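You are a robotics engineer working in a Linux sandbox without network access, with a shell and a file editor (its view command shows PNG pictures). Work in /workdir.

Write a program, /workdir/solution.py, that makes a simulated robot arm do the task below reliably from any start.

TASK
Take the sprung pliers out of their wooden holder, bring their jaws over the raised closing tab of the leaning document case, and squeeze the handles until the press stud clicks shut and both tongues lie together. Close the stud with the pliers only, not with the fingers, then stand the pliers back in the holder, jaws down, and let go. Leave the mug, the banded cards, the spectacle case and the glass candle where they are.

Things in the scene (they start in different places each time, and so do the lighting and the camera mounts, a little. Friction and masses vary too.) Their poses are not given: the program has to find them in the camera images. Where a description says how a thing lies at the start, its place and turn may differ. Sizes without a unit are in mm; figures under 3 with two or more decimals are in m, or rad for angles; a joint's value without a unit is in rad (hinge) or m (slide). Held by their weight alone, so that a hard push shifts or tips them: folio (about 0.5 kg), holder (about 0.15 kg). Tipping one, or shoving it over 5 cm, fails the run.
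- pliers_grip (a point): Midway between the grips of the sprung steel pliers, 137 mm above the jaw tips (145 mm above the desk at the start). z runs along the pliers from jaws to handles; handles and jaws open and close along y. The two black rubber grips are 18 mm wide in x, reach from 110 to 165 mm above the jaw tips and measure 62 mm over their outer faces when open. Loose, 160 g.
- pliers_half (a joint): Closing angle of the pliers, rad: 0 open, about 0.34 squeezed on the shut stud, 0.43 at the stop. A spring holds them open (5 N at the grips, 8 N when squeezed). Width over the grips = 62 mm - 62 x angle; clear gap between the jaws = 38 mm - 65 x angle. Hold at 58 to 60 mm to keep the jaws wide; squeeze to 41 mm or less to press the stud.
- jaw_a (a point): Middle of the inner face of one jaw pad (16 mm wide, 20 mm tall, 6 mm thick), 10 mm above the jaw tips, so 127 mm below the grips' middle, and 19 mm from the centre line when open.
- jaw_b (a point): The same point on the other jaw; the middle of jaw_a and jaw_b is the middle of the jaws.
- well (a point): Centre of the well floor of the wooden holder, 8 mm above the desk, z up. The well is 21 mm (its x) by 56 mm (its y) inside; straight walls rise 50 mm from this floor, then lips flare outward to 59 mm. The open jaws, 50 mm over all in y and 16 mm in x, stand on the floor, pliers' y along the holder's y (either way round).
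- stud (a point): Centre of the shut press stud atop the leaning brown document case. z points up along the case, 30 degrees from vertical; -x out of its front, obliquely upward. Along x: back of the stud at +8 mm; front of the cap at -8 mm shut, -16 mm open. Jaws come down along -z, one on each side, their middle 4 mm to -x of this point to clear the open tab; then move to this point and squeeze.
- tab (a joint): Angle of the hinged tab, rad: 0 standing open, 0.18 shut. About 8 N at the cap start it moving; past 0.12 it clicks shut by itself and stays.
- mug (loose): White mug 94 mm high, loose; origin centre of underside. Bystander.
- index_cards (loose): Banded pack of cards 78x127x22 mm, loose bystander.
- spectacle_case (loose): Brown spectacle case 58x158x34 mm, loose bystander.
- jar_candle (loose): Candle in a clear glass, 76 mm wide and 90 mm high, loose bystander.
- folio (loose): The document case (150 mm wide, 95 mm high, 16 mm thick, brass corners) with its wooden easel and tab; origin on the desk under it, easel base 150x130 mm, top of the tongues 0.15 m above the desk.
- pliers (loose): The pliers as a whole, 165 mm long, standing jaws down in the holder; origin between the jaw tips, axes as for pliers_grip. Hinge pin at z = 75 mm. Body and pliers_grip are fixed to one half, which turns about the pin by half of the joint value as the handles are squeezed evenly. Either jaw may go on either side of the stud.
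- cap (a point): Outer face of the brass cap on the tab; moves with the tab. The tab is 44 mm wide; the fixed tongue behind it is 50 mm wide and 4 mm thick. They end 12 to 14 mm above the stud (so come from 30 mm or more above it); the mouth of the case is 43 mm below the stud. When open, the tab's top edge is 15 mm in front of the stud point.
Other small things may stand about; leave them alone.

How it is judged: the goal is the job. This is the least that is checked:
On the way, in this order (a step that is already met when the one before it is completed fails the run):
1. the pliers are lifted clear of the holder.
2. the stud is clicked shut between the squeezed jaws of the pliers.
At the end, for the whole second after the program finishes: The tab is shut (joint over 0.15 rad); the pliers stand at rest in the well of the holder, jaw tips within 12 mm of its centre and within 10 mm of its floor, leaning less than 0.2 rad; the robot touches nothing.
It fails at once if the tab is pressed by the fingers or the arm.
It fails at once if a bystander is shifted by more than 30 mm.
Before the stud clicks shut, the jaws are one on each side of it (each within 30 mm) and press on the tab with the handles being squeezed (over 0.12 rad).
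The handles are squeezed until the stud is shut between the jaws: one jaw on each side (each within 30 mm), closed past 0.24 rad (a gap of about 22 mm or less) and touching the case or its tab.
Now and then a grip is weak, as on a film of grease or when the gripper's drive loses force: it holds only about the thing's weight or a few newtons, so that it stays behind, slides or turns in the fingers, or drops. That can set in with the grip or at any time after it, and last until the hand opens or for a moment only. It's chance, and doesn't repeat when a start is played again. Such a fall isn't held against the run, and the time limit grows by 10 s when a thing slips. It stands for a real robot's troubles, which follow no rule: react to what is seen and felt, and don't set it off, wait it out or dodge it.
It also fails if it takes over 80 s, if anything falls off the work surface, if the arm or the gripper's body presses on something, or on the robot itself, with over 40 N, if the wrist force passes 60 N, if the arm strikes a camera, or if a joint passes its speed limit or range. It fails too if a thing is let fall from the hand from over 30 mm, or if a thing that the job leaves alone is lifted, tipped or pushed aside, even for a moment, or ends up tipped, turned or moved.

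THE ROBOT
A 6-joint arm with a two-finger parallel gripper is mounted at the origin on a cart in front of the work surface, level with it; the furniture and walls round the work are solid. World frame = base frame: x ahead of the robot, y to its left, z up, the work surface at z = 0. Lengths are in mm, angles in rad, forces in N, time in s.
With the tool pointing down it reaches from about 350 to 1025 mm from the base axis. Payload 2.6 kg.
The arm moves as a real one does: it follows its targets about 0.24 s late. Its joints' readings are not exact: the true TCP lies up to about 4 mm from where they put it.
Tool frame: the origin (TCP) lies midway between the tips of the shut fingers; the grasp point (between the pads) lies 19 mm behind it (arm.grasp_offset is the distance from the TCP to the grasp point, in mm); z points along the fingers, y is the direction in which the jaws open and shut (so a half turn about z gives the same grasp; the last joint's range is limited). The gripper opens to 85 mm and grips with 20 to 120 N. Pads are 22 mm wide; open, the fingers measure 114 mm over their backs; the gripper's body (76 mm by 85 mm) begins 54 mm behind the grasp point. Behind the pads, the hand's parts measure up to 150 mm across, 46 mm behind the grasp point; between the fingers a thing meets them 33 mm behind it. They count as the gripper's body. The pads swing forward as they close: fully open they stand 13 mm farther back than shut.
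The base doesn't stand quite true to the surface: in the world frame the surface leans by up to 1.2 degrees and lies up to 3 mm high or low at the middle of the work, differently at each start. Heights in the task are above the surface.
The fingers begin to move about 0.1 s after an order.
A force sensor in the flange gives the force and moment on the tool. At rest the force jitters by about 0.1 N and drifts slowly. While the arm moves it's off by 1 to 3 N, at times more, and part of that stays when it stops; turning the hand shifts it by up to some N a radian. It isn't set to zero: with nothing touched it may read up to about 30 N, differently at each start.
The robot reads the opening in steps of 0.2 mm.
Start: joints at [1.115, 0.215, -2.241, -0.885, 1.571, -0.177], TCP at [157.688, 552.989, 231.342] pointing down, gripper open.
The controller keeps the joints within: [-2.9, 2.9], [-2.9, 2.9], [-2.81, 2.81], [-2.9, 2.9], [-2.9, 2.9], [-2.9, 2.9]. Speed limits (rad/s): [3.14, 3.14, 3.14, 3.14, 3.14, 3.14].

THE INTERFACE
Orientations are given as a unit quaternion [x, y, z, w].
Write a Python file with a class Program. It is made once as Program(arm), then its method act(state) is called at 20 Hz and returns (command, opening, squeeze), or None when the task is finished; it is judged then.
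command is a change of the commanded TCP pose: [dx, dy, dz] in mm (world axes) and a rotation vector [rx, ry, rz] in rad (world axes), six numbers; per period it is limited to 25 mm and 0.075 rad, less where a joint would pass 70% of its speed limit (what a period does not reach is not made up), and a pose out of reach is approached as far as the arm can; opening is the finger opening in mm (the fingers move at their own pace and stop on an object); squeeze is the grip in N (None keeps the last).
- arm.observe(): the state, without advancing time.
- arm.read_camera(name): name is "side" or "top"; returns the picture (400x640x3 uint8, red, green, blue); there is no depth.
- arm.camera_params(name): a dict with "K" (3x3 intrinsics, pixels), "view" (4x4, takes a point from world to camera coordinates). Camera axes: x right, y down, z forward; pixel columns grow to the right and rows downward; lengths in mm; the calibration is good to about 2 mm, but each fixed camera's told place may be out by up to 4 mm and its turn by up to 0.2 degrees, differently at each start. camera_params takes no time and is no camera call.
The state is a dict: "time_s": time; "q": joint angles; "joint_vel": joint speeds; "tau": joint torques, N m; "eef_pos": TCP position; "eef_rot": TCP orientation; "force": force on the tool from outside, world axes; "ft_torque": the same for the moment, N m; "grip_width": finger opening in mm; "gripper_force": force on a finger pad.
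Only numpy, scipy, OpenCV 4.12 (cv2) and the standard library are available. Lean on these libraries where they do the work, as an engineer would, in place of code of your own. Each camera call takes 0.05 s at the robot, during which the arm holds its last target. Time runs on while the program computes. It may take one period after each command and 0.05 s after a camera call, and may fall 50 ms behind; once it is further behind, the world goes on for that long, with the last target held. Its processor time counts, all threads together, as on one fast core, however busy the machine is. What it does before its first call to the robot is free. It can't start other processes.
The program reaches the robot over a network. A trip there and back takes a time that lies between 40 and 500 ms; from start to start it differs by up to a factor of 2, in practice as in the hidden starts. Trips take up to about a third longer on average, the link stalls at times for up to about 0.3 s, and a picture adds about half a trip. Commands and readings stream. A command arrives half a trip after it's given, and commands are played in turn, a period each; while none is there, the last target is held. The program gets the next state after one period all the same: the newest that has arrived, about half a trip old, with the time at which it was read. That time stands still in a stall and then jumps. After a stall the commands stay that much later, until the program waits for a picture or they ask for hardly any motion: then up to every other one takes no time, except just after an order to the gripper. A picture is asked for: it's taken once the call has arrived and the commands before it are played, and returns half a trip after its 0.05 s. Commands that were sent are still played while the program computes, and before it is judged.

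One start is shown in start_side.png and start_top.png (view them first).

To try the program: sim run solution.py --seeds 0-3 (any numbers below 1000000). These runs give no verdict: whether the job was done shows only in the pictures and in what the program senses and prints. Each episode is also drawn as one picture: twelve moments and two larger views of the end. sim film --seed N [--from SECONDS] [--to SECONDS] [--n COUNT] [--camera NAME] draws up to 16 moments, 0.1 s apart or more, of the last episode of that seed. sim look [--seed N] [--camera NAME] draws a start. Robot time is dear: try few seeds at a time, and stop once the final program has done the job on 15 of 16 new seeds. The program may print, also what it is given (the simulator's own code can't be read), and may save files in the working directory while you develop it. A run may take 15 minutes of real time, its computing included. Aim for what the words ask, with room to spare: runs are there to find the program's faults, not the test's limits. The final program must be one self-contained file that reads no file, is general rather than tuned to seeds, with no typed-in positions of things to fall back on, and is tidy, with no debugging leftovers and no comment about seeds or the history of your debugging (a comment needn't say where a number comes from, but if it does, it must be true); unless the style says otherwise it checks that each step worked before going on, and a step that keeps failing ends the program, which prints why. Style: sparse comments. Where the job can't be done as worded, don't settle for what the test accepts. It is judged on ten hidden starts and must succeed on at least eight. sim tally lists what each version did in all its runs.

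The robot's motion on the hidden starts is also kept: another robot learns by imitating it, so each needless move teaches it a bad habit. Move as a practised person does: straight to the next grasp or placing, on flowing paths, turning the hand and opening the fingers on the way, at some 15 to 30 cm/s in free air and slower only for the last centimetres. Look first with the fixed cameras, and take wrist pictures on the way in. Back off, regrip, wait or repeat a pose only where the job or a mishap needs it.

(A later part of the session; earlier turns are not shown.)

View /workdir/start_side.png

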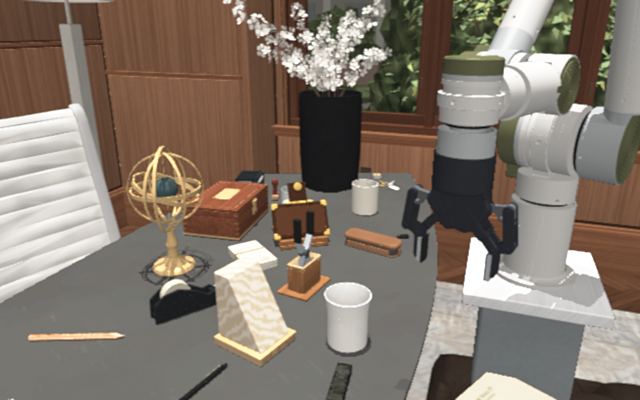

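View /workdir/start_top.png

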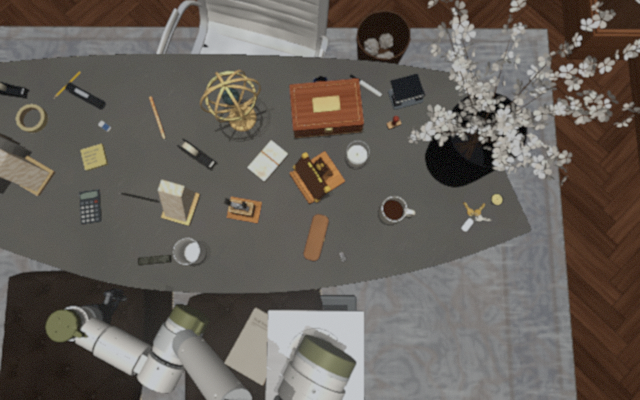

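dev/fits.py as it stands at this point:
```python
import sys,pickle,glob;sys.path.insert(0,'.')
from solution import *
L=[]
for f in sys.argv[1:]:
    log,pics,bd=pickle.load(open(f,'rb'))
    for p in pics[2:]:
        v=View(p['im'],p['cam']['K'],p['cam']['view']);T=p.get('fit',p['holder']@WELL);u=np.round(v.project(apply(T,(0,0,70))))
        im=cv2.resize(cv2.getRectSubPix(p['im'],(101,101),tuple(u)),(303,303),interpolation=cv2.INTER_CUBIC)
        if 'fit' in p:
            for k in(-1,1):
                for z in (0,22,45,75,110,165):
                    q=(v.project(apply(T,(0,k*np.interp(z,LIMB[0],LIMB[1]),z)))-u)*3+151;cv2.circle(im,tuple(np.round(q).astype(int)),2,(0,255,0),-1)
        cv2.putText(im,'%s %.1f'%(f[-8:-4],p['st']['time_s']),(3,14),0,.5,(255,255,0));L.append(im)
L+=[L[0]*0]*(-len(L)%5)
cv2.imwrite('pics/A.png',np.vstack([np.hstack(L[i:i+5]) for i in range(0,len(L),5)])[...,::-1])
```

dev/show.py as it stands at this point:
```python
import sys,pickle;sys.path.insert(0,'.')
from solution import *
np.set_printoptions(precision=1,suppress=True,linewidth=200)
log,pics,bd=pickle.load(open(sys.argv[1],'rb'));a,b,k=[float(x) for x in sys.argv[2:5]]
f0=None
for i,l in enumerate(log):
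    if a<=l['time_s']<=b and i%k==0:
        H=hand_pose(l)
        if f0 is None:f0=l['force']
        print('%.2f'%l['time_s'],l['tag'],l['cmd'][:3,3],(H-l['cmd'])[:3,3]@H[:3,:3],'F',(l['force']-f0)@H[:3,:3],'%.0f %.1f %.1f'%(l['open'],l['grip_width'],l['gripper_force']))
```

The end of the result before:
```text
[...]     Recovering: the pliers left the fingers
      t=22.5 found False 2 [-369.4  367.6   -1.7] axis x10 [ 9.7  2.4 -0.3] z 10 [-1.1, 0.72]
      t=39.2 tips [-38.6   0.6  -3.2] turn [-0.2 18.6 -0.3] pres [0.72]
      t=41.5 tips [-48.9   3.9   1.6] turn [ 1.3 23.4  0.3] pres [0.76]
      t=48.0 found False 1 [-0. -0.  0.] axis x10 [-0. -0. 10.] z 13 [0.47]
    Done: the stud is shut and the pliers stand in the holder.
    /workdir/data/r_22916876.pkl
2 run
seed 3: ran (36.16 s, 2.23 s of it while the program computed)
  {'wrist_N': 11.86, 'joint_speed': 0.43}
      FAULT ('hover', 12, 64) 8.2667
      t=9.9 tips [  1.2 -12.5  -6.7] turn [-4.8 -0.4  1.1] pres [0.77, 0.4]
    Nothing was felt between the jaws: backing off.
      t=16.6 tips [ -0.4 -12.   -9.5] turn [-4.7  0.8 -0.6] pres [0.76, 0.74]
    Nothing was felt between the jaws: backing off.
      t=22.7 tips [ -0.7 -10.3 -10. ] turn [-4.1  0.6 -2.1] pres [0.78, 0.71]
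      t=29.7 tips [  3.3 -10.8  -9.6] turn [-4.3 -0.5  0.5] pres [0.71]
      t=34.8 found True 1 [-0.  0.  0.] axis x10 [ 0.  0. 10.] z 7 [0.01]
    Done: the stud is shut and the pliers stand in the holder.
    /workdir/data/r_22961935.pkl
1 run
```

```bash
cd /workdir; python3 dev/fits.py data/r_{22961935,22916876,22898217,22864363}.pkl; python3 dev/show.py data/r_22961935.pkl 11 26 2 | awk '$(NF-1)<58.5'; echo;  python3 dev/show.py data/r_22916876.pkl 26 47 4; python3 - <<'E'
import pickle,numpy as np
np.set_printoptions(precision=2,suppress=True,linewidth=200)
log,_,_=pickle.load(open('data/r_22862356.pkl','rb'))
for l in log[-150::10]: print(l['time_s'],l['tag'],l['q'],l['eef_pos'],l['cmd'][:3,3])
E
```

View /workdir/pics/A.png

```text
12.57 close_stud [621.7  74.4 245.3] [-0.  -4.   0.2] F [-0.   0.5  0.1] 45 56.7 4.7
12.62 close_stud [621.7  74.4 245.3] [-0.1 -4.   0.2] F [-0.6  0.7  0.3] 42 55.2 4.9
12.74 close_stud [621.7  74.4 245.3] [ 0.  -4.   0.4] F [ 0.1 -0.2  0.2] 39 52.1 5.4
12.83 close_stud/wait [621.7  74.4 245.3] [ 0.  -3.9  0. ] F [-0.1  0.2 -0.6] 38 49.5 11.0
12.93 close_stud/wait [621.7  74.4 245.3] [ 0.1 -3.8 -0.3] F [ 0.6  0.6 -1. ] 38 46.8 10.3
13.03 close_stud/wait [621.7  74.4 245.3] [-0.  -3.6 -0.1] F [ 0.1  1.  -0.3] 38 44.1 10.0
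13.12 close_stud/wait [621.7  74.4 245.3] [ 0.4 -2.7 -0.3] F [-0.2 -0.7  0.5] 38 41.3 7.2
13.22 close_stud/wait [621.7  74.4 245.3] [ 0.5 -1.7  0.2] F [-0.1 -1.7 -0.8] 38 38.6 13.2
13.35 close_stud/wait [621.7  74.4 245.3] [ 0.7 -1.   0. ] F [-0.6 -1.1 -1.2] 38 38.2 13.6
13.46 close_stud/wait [621.7  74.4 245.3] [ 0.8 -0.7  0. ] F [ 0.1 -1.4 -1.4] 38 38.2 13.6
13.53 close_stud/wait [621.7  74.4 245.3] [ 0.9 -0.6  0.1] F [-0.  -1.6 -1. ] 38 38.2 13.6
13.62 close_stud/wait [621.7  74.4 245.3] [ 0.8 -0.5  0.1] F [-0.3 -1.8 -1.1] 38 38.2 13.5
13.72 close_stud/wait [621.7  74.4 245.3] [ 0.9 -0.4  0.2] F [ 0.3 -2.  -1.2] 38 38.2 13.5
13.85 close_stud/wait [621.7  74.4 245.3] [ 0.9 -0.4  0.2] F [-0.3 -2.  -1.4] 38 38.2 13.5
13.94 close_stud/wait [621.7  74.4 245.3] [ 0.8 -0.4  0.2] F [-0.1 -2.  -1.3] 38 38.2 13.5
14.04 close_stud/wait [621.7  74.4 245.3] [ 0.9 -0.4  0.2] F [-0.1 -1.8 -1.4] 59 38.2 13.5
14.14 close_stud/wait [621.7  74.4 245.3] [ 0.8 -0.4  0.2] F [ 0.  -1.9 -1.4] 59 38.2 13.5
14.22 close_stud/wait [621.7  74.4 245.3] [ 0.7 -0.3  0.2] F [-0.  -1.9 -1.5] 59 38.2 13.5
14.32 close_stud/move [622.1  74.2 246.2] [ 0.4 -0.   1.2] F [ 0.2 -2.2 -0.9] 59 38.2 13.4
14.44 close_stud/move [624.7  73.4 251.8] [0.3 1.3 7.4] F [0.6 0.5 0. ] 59 44.1 6.7
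18.76 close_stud [623.2  72.7 247.4] [ 0.  -4.   0.1] F [0.4 0.9 0.4] 45 55.8 4.6
18.85 close_stud [623.2  72.7 247.4] [ 0.1 -4.   0.2] F [-0.1  1.   0.2] 42 53.5 5.0
18.96 close_stud [623.2  72.7 247.4] [ 0.  -3.7 -0.2] F [ 0.3  2.1 -0. ] 39 50.2 5.8
19.05 close_stud/wait [623.2  72.7 247.4] [ 0.1 -3.7 -0. ] F [-0.   1.9  0.4] 38 48.1 6.2
19.15 close_stud/wait [623.2  72.7 247.4] [ 0.  -3.7 -0.2] F [0.  2.1 0.2] 38 45.5 6.7
19.25 close_stud/wait [623.2  72.7 247.4] [ 0.3 -3.1 -0.3] F [-0.1  0.9 -0.5] 38 42.6 7.1
19.34 close_stud/wait [623.2  72.7 247.4] [ 0.4 -2.  -0.1] F [-0.3 -0.  -0.1] 38 40.1 9.3
19.44 close_stud/wait [623.2  72.7 247.4] [ 0.6 -1.4  0.5] F [ 0.1 -1.3  0.2] 38 38.4 16.3
19.52 close_stud/wait [623.2  72.7 247.4] [ 0.6 -0.9  0.5] F [-0.2 -0.6  0.1] 38 38.4 15.8
19.66 close_stud/wait [623.2  72.7 247.4] [ 0.7 -0.6  0.3] F [-0.1 -1.4  0.2] 38 38.4 15.6
19.73 close_stud/wait [623.2  72.7 247.4] [ 0.7 -0.5  0.3] F [ 0.1 -1.4 -0.1] 38 38.4 15.6
19.86 close_stud/wait [623.2  72.7 247.4] [ 0.8 -0.5  0.3] F [-0.  -1.1  0. ] 38 38.4 15.5
19.95 close_stud/wait [623.2  72.7 247.4] [ 0.8 -0.4  0.3] F [ 0.  -1.4 -0.1] 38 38.4 15.5
20.04 close_stud/wait [623.2  72.7 247.4] [ 0.8 -0.4  0.3] F [-0.2 -1.4  0. ] 38 38.4 15.5
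20.10 close_stud/wait [623.2  72.7 247.4] [ 0.8 -0.4  0.3] F [-0.  -1.2 -0.1] 38 38.4 15.5
20.23 close_stud/wait [623.2  72.7 247.4] [ 0.8 -0.4  0.3] F [ 0.3 -1.5 -0.1] 59 38.4 15.5
20.32 close_stud/wait [623.2  72.7 247.4] [ 0.8 -0.4  0.3] F [ 0.1 -1.4 -0.4] 59 38.4 15.5
20.46 close_stud/wait [623.2  72.7 247.4] [ 0.8 -0.2  0.1] F [ 0.3 -0.8  0.1] 59 38.4 15.5
20.52 close_stud/move [623.6  72.6 248.3] [0.5 0.  1. ] F [-0.  -1.5  0.1] 59 38.4 15.5
20.65 close_stud/move [626.1  71.7 253.9] [0.2 1.4 7.1] F [0.2 0.3 0. ] 59 44.3 6.8
24.85 close_stud [620.9  74.1 249.3] [-0.1 -3.7 -0.2] F [0.  2.  0.1] 45 55.8 5.2
24.95 close_stud [620.9  74.1 249.3] [ 0.  -3.8  0. ] F [ 0.2  1.3 -0. ] 42 53.5 5.3
25.05 close_stud [620.9  74.1 249.3] [ 0.  -3.8 -0. ] F [0.4 1.6 0.3] 39 50.8 5.7
25.10 close_stud/wait [620.9  74.1 249.3] [ 0.1 -3.8 -0. ] F [ 0.6  1.4 -0. ] 38 49.3 5.8
25.25 close_stud/wait [620.9  74.1 249.3] [ 0.  -3.8 -0. ] F [ 0.7  2.  -0.2] 38 45.3 7.2
25.34 close_stud/wait [620.9  74.1 249.3] [ 0.3 -3.1 -0.3] F [0.3 0.8 0. ] 38 42.4 7.2
25.44 close_stud/wait [620.9  74.1 249.3] [ 0.3 -2.   0.2] F [ 0.2 -0.1  0.1] 38 39.7 12.7
25.55 close_stud/wait [620.9  74.1 249.3] [ 0.5 -1.4  0.7] F [ 0.3 -1.2  0.4] 59 38.4 19.7
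25.65 close_stud/wait [620.9  74.1 249.3] [ 0.5 -0.9  0.6] F [ 0.1 -0.7  0.3] 59 38.4 18.8
25.75 close_stud/wait [620.9  74.1 249.3] [ 0.6 -0.7  0.5] F [ 0.3 -0.8  0.6] 59 38.4 18.8
25.85 put_back/move [622.6  73.4 252. ] [ 0.7 -0.4  3.6] F [-0.2 -0.9 -0. ] 59 38.4 18.8
25.89 put_back/move [627.1  71.8 259. ] [ 0.6 -0.3 12.1] F [ 0.1  0.4 -0. ] 59 42.0 7.0

26.02 retrieve/move [ 543.8 -156.   164.4] [ -0.6 -93.9 -63.5] F [0. 0. 0.] 80 80.0 0.0
26.22 retrieve/move [ 544.9 -157.7  139.7] [ -6.6 -55.5 -71.9] F [-0.1 -0.8 -0.5] 80 80.0 0.0
26.41 retrieve/move [ 544.3 -155.2  121.9] [ -5.6 -21.3 -63.5] F [0.7 1.7 1.3] 80 80.0 0.0
26.60 retrieve/move [ 543.7 -152.7  104.1] [ -3.6  -4.7 -53.3] F [0.4 0.6 2.1] 80 80.0 0.0
26.80 retrieve/move [ 543.1 -150.1   86.3] [ -0.    1.9 -52.6] F [-1.   1.2  1. ] 80 80.0 0.0
27.00 retrieve/move [ 542.5 -147.6   68.5] [ -0.3   4.1 -52.1] F [0.4 0.8 0.4] 80 80.0 0.0
27.21 retrieve/move [ 541.9 -145.1   50.7] [ -0.5   3.4 -48.8] F [-0.1 -0.5 -0.2] 80 80.0 0.0
27.42 retrieve/move [ 541.3 -142.7   33.5] [ -0.    1.3 -45.3] F [0.5 1.5 0.8] 80 80.0 0.0
27.45 retrieve/settle/wait [ 541.2 -142.3   30.6] [  0.1   1.1 -45. ] F [0.8 0.9 0.5] 80 80.0 0.0
27.82 retrieve/settle/wait [ 541.2 -142.3   30.6] [ -0.4  -0.1 -12.5] F [-0.6  0.9  1.8] 80 80.0 0.0
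28.01 retrieve/settle/wait [ 541.2 -142.3   30.6] [-0.  0. -4.] F [0.  1.  0.2] 80 80.0 0.0
28.18 retrieve/settle/wait [ 541.2 -142.3   30.6] [ 0.2  0.1 -1.2] F [0.1 0.7 0.8] 80 80.0 0.0
28.39 retrieve/probe [ 541.1 -141.9   28. ] [ 0.3  0.2 -3.3] F [0.5 0.5 0.9] 80 80.0 0.0
28.62 retrieve/probe [ 541.  -141.4   24.4] [-0.  -0.1 -6.4] F [-0.5  0.6  0.5] 80 80.0 0.0
28.82 retrieve/probe [ 540.9 -140.9   20.8] [-0.2  0.  -8.3] F [-0.6  0.9  0.2] 80 80.0 0.0
29.02 retrieve/probe [ 540.8 -140.4   17.3] [-0.3 -0.3 -8.5] F [0.2 0.6 0.8] 80 80.0 0.0
29.22 retrieve/probe [ 540.7 -139.9   13.7] [-0.6 -0.4 -8.4] F [0.5 0.9 0.4] 80 80.0 0.0
29.42 retrieve/probe [ 540.5 -139.4   10.1] [-0.9 -0.6 -8.3] F [0.1 1.4 0.8] 80 80.0 0.0
29.61 retrieve/probe [ 540.4 -138.9    6.6] [-1.1 -1.  -8.3] F [-0.4  1.   0.3] 80 80.0 0.0
29.80 retrieve/probe [ 540.3 -138.4    3. ] [-0.4 -0.4 -8.9] F [-0.7  0.7  0.7] 80 80.0 0.0
30.02 retrieve/probe [ 540.2 -137.9   -0.5] [-0.1 -0.1 -8.8] F [-0.   1.   0.4] 80 80.0 0.0
30.21 retrieve/probe [ 540.1 -137.4   -3.6] [ 0.  -0.  -8.5] F [0.3 0.8 0.4] 80 80.0 0.0
30.41 retrieve/probe [ 540.1 -137.4   -4. ] [ 0.   0.  -5.3] F [-0.2  0.7  0.5] 80 80.0 0.0
30.54 retrieve/probe [ 540.1 -137.4   -4. ] [ 0.   0.  -2.9] F [0.6 0.5 0.3] 80 80.0 0.0
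30.82 retrieve/close_fingers/wait [ 540.1 -137.4   -4. ] [-0.  -0.  -0.3] F [0.1 0.7 0.6] 59 80.0 0.0
31.02 retrieve/close_fingers/wait [ 540.1 -137.4   -4. ] [ 0.   0.  -0.1] F [0.4 1.  0.6] 59 80.0 0.0
31.23 retrieve/close_fingers/wait [ 540.1 -137.4   -4. ] [ 6.8 -1.1 -5.4] F [ -7.4 -16.5 -46.7] 59 59.8 28.4
31.42 retrieve/move [ 539.8 -137.5    3.2] [7.1 0.  1.7] F [ -9.  -18.5 -52.6] 59 59.4 32.1
31.62 retrieve/move [ 537.8 -138.    21. ] [ 8.8  2.6 19.3] F [ -9.4 -18.1 -52.1] 59 59.4 31.9
31.81 retrieve/move [ 533.5 -139.1   38.3] [11.9  5.1 35.8] F [ 4.3 -3.  -9.7] 59 59.2 11.2
31.98 retrieve/move [ 527.2 -140.7   54.9] [14.5  5.9 44. ] F [0.8 1.1 2.1] 59 59.0 5.3
32.23 retrieve/move [ 518.8 -142.8   70.3] [18.2  3.6 37.7] F [0.9 0.3 2.2] 59 59.0 5.0
32.38 retrieve/move [ 508.7 -145.4   84.6] [23.5  3.7 38.4] F [0.7 1.4 3. ] 59 59.0 4.6
32.60 retrieve/move [ 497.  -148.3   97.4] [26.7  3.2 34. ] F [0.4 0.8 2.1] 59 59.0 4.3
32.83 retrieve/move [ 483.8 -151.7  108.7] [30.1  2.4 30. ] F [0.5 1.6 3.1] 59 59.0 4.2
33.02 retrieve/move [ 469.3 -155.4  118.1] [34.1  1.6 26.5] F [-0.2  0.3  2.3] 59 59.0 4.1
33.21 retrieve/move [ 453.7 -159.3  125.6] [38.   0.5 23.6] F [0.2 0.8 2.2] 59 59.0 4.1
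33.38 retrieve/move [ 437.2 -163.5  130.9] [42.6 -0.2 19.9] F [-0.6  1.2  1.6] 59 59.0 4.0
33.62 retrieve/move [ 420.1 -167.9  133.9] [42.8 -0.3 12.3] F [0.4 0.6 2.7] 59 59.0 3.8
33.81 retrieve/move [ 408.  -171.   134.5] [39.5 -0.3  6.6] F [-0.4  1.5  2.2] 59 59.0 3.7
33.94 retrieve/move [ 407.3 -171.1  141.9] [28.8 -0.1 10.9] F [0.1 0.8 1.8] 59 59.0 3.7
34.22 retrieve/move [ 407.3 -171.1  174.4] [ 7.3  0.1 40.4] F [-0.1 -0.   1.5] 59 59.0 3.7
34.42 retrieve/move [ 407.3 -171.1  224.7] [ 1.8  0.4 88.6] F [-0.8 -0.3  4. ] 59 59.0 3.7
34.58 retrieve/move [ 407.3 -171.1  257.2] [ -1.   -1.5 112.9] F [ 0.2 -0.3  4.1] 59 59.0 3.7
34.82 retrieve/move [ 407.3 -171.1  264.5] [-1.1 -1.5 82.3] F [0.6 2.  2.9] 59 59.0 3.7
34.99 put_back/move [ 407.3 -171.1  276.3] [-0.4 -0.7 54.9] F [ 0.8 -0.1  3.1] 59 59.0 3.8
35.17 put_back/move [ 407.3 -171.1  294.3] [-0.8 -1.2 45.3] F [ 0.8 -0.2  2. ] 59 59.0 3.8
35.42 put_back/move [ 406.9 -161.1  314.7] [-4.1  7.2 49. ] F [ 0.6 -0.3  2.6] 59 59.0 3.7
35.61 put_back/move [ 405.1 -119.4  329.4] [-12.   48.2  49. ] F [-0.5  0.3  2.9] 59 59.0 3.7
35.81 put_back/move [403.1 -71.2 335.6] [-21.1  94.1  37. ] F [0.2 1.8 2.6] 59 59.0 3.7
35.99 put_back/move [401.  -22.6 337.5] [-20.7 122.8  22. ] F [-0.4  2.   2.7] 59 59.0 3.7
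36.20 put_back/move [398.9  26.  336.7] [-10.5 129.8   8.7] F [1.1 1.2 2.2] 59 59.0 3.7
36.40 put_back/move [396.9  74.5 333.6] [  3.3 132.7  -2.4] F [2.  1.2 2.5] 59 59.0 3.7
36.62 put_back/move [394.8 122.9 328.4] [ 16.4 128.   -9.5] F [-0.7  1.6  1.3] 59 59.0 3.7
36.81 put_back/move [392.8 171.  320.9] [ 26.6 127.9 -15.7] F [0.2 2.6 2.2] 59 59.0 3.7
37.00 put_back/move [390.7 218.7 310.6] [ 38.  126.7 -23.5] F [1.2 0.5 1.9] 59 59.0 3.7
37.19 put_back/move [388.7 265.4 296.4] [ 48.  124.4 -30. ] F [0.7 1.2 1.2] 59 59.0 3.7
37.19 put_back/move [386.8 310.  275.8] [ 64.8 165.7 -50.6] F [0.7 1.2 1.2] 59 59.0 3.7
37.62 put_back/move [385.4 342.4 246.3] [ 61.9 109.  -61.7] F [0.5 1.6 2.4] 59 59.0 3.7
37.82 put_back/move [385.2 348.8 227.8] [ 55.5  83.8 -72.7] F [1.  1.7 1.1] 59 59.0 3.8
38.02 put_back/look_at_grip/look_at_grip/settle/wait [385.2 349.2 224.1] [ 35.9  45.5 -58.4] F [0.9 0.8 1.7] 59 59.0 3.8
38.22 put_back/look_at_grip/look_at_grip/settle/wait [385.2 349.2 224.1] [ 16.   18.7 -33.2] F [1.8 1.6 3. ] 59 59.0 3.7
38.41 put_back/look_at_grip/look_at_grip/settle/wait [385.2 349.2 224.1] [  6.7   4.9 -14.3] F [ 2.5 -0.4  2.8] 59 59.0 3.7
38.61 put_back/look_at_grip/look_at_grip/settle/wait [385.2 349.2 224.1] [ 2.9  1.5 -4.1] F [2.7 1.3 2.9] 59 59.0 3.7
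38.82 put_back/look_at_grip/look_at_grip/settle/wait [385.2 349.2 224.1] [ 1.2  0.3 -1.3] F [2.1 1.2 2.3] 59 59.0 3.7
39.78 put_back/move [384.5 349.5 224.7] [ 0.7 -0.2  0.6] F [1.9 1.1 2.2] 59 59.0 3.7
40.01 put_back/move [383.9 349.8 225.1] [ 0.8 -0.6  0.8] F [1.6 1.3 1.9] 59 59.0 3.7
40.19 put_back/move [383.4 350.  225.5] [ 1.  -0.6  1. ] F [2.  0.5 2.2] 59 59.0 3.7
40.40 put_back/move [382.8 350.3 226. ] [ 0.6 -0.6  1.5] F [1.5 1.9 2.2] 59 59.0 3.7
40.62 put_back/look_at_grip/look_at_grip/settle/wait [382.6 350.4 226.2] [ 0.  -0.5  1.4] F [0.3 0.8 2.2] 59 59.0 3.7
40.81 put_back/look_at_grip/look_at_grip/settle/wait [382.6 350.4 226.2] [-1.  -0.2  1. ] F [0.2 1.2 1.9] 59 59.0 3.7
41.01 put_back/look_at_grip/look_at_grip/settle/wait [382.6 350.4 226.2] [-0.7 -0.1  0.2] F [0.7 1.1 2.2] 59 59.0 3.7
41.21 put_back/probe [382.6 350.3 225.6] [ 0.1 -0.1 -0.6] F [-0.2  0.6  2. ] 48 59.0 3.7
41.80 put_back/probe [382.6 350.1 221.7] [ 1.2 -0.3 -4.3] F [0.3 0.5 2.2] 48 59.0 3.7
42.02 put_back/probe [382.6 349.9 215.8] [ 3.1 -0.2 -9.4] F [0.  0.8 1.7] 48 48.1 6.6
42.20 put_back/probe [382.6 349.9 209.4] [  4.3   1.6 -12.1] F [-0.7  1.8  1.8] 48 48.1 6.6
42.42 put_back/probe [382.6 349.9 203. ] [  4.9   1.5 -12.9] F [-0.6  0.6  2.3] 48 48.1 6.6
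42.62 put_back/probe [382.6 349.9 196.6] [  6.4  -0.7 -14.7] F [-1.1  0.9  1.5] 48 48.1 6.6
42.80 put_back/probe [382.6 349.9 190.2] [  6.9  -1.2 -15.5] F [-0.9  1.5  1.8] 48 48.1 6.6
43.02 put_back/probe [382.6 349.9 183.8] [  6.2  -0.3 -14.5] F [-0.8  0.1  1.2] 48 48.1 6.7
43.23 put_back/probe [382.6 349.9 177.4] [  6.1   0.1 -14.1] F [-0.8  0.8  1.1] 48 48.1 6.6
43.42 put_back/probe [382.6 349.9 171. ] [  6.1   0.1 -14. ] F [-1.3  0.9  1.3] 48 48.1 6.6
43.60 put_back/probe [382.6 349.9 166.2] [  5.8   0.1 -13.3] F [-0.7  1.3  1.9] 48 48.1 6.6
43.83 put_back/probe [382.6 349.9 166.2] [ 2.9  0.  -6.7] F [-0.9  0.2  1.5] 48 48.1 6.6
44.03 put_back/probe [382.6 349.9 166.2] [ 0.7  0.1 -1.5] F [-1.3  0.8  1.3] 48 48.1 6.6
44.21 put_back/probe [382.6 349.9 163.4] [ 1.3  0.  -3. ] F [-0.6  0.8  1.5] 59 48.1 6.6
44.43 put_back/probe [382.6 349.9 159.8] [ 2.7  0.  -6. ] F [-0.7  0.8  1.5] 59 51.8 6.1
44.59 put_back/probe [382.6 349.9 156.2] [ 3.7  0.  -8.3] F [-0.6  0.7  1.5] 59 59.0 3.9
44.82 put_back/probe [382.6 349.9 152.6] [ 3.7  0.2 -8.3] F [-0.2  0.5  1.9] 59 59.0 3.9
45.02 put_back/probe [382.6 349.9 149. ] [ 3.7  0.1 -8.2] F [-1.   0.6  2.2] 59 59.0 3.9
45.19 put_back/probe [382.6 349.9 145.4] [ 3.9  0.1 -8.8] F [-0.9  1.2  1.4] 59 59.0 3.9
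45.42 put_back/probe [382.6 349.9 141.8] [ 3.7  0.1 -8.3] F [-0.2  0.4  1.8] 59 59.0 3.9
45.62 put_back/probe [382.6 349.9 138.2] [ 3.7  0.1 -8.3] F [-0.6  0.5  1.6] 59 59.0 3.9
45.82 put_back/probe [380.4 352.2 143.1] [ 3.9 -0.4  0. ] F [ 1.8  2.9 -3.4] 59 59.0 5.0
45.99 put_back/wait [380.4 352.2 143.1] [ 4.5 -2.2  0.9] F [  5.9   3.7 -12.9] 85 59.0 7.9
46.22 put_back/move [379.5 353.2 146.1] [ 3.7 -2.8  6. ] F [  7.    4.5 -14.9] 85 59.0 8.8
46.43 put_back/move [372.3 360.5 170. ] [-0.2  0.3 32.3] F [0.  0.7 0.5] 85 84.2 0.0
46.62 put_back/move [363.2 369.9 200.1] [-0.4  0.9 63. ] F [-0.3  0.6  1.5] 85 85.0 0.0
46.83 put_back/move [361.  372.1 207.4] [-0.9  2.4 58.4] F [-0.1  0.2  1.3] 85 85.0 0.0
9.6 close_stud/move [-0.5   0.17 -1.98 -0.43  1.55  0.88] [ 558.44 -195.39  289.42] [601.21 -81.42 309.66]
10.0667 close_stud/move [-0.37  0.21 -1.79 -0.14  1.61  1.36] [ 590.56 -111.4   310.7 ] [631.16  13.52 302.36]
10.6 move [-0.25  0.31 -1.63  0.04  1.76  1.87] [624.47 -11.35 308.2 ] [649.2    7.78 340.76]
11.075 find_pliers/find_pliers/settle/wait [-0.23  0.34 -1.52  0.14  1.81  1.99] [643.96  11.42 329.88] [650.43   6.62 343.91]
12.0167 find_pliers/find_pliers/move [-0.23  0.35 -1.46  0.19  1.81  1.99] [650.41   6.7  343.86] [650.22   6.95 349.2 ]
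12.55 find_pliers/find_pliers/move [-0.23  0.35 -1.45  0.2   1.81  1.99] [650.24   6.74 346.89] [610.53  66.2  399.54]
13.05 find_pliers/find_pliers/move [-0.17  0.22 -1.51  0.2   1.79  2.01] [621.12  51.71 396.48] [536.07 166.16 392.44]
13.4583 find_pliers/find_pliers/move [-0.03  0.06 -1.73  0.03  1.76  2.06] [563.84 131.8  401.73] [456.96 261.87 366.27]
14.0333 find_pliers/find_pliers/move [ 0.22 -0.09 -2.01 -0.23  1.71  2.21] [474.41 243.29 377.07] [373.8  353.18 331.75]
14.475 find_pliers/find_pliers/move [ 0.43 -0.12 -2.16 -0.41  1.67  2.37] [403.34 323.83 348.92] [286.62 439.93 292.21]
15.0333 find_pliers/find_pliers/move [ 0.73 -0.06 -2.26 -0.63  1.61  2.61] [308.15 422.4  310.29] [196.28 520.91 249.69]
15.5167 find_pliers/find_pliers/settle/wait [ 0.97  0.08 -2.27 -0.79  1.58  2.82] [219.91 501.11 267.1 ] [157.69 552.99 231.34]
16.05 find_pliers/find_pliers/settle/wait [ 1.07  0.2  -2.25 -0.88  1.58  2.9 ] [176.42 541.3  233.73] [157.69 552.99 231.34]
16.5333 find_pliers/find_pliers/settle/wait [ 1.08  0.21 -2.25 -0.89  1.58  2.9 ] [173.84 544.1  231.52] [157.69 552.99 231.34]
17.0417 find_pliers/find_pliers/settle/wait [ 1.08  0.21 -2.25 -0.89  1.58  2.9 ] [173.53 544.23 231.34] [157.69 552.99 231.34]
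```

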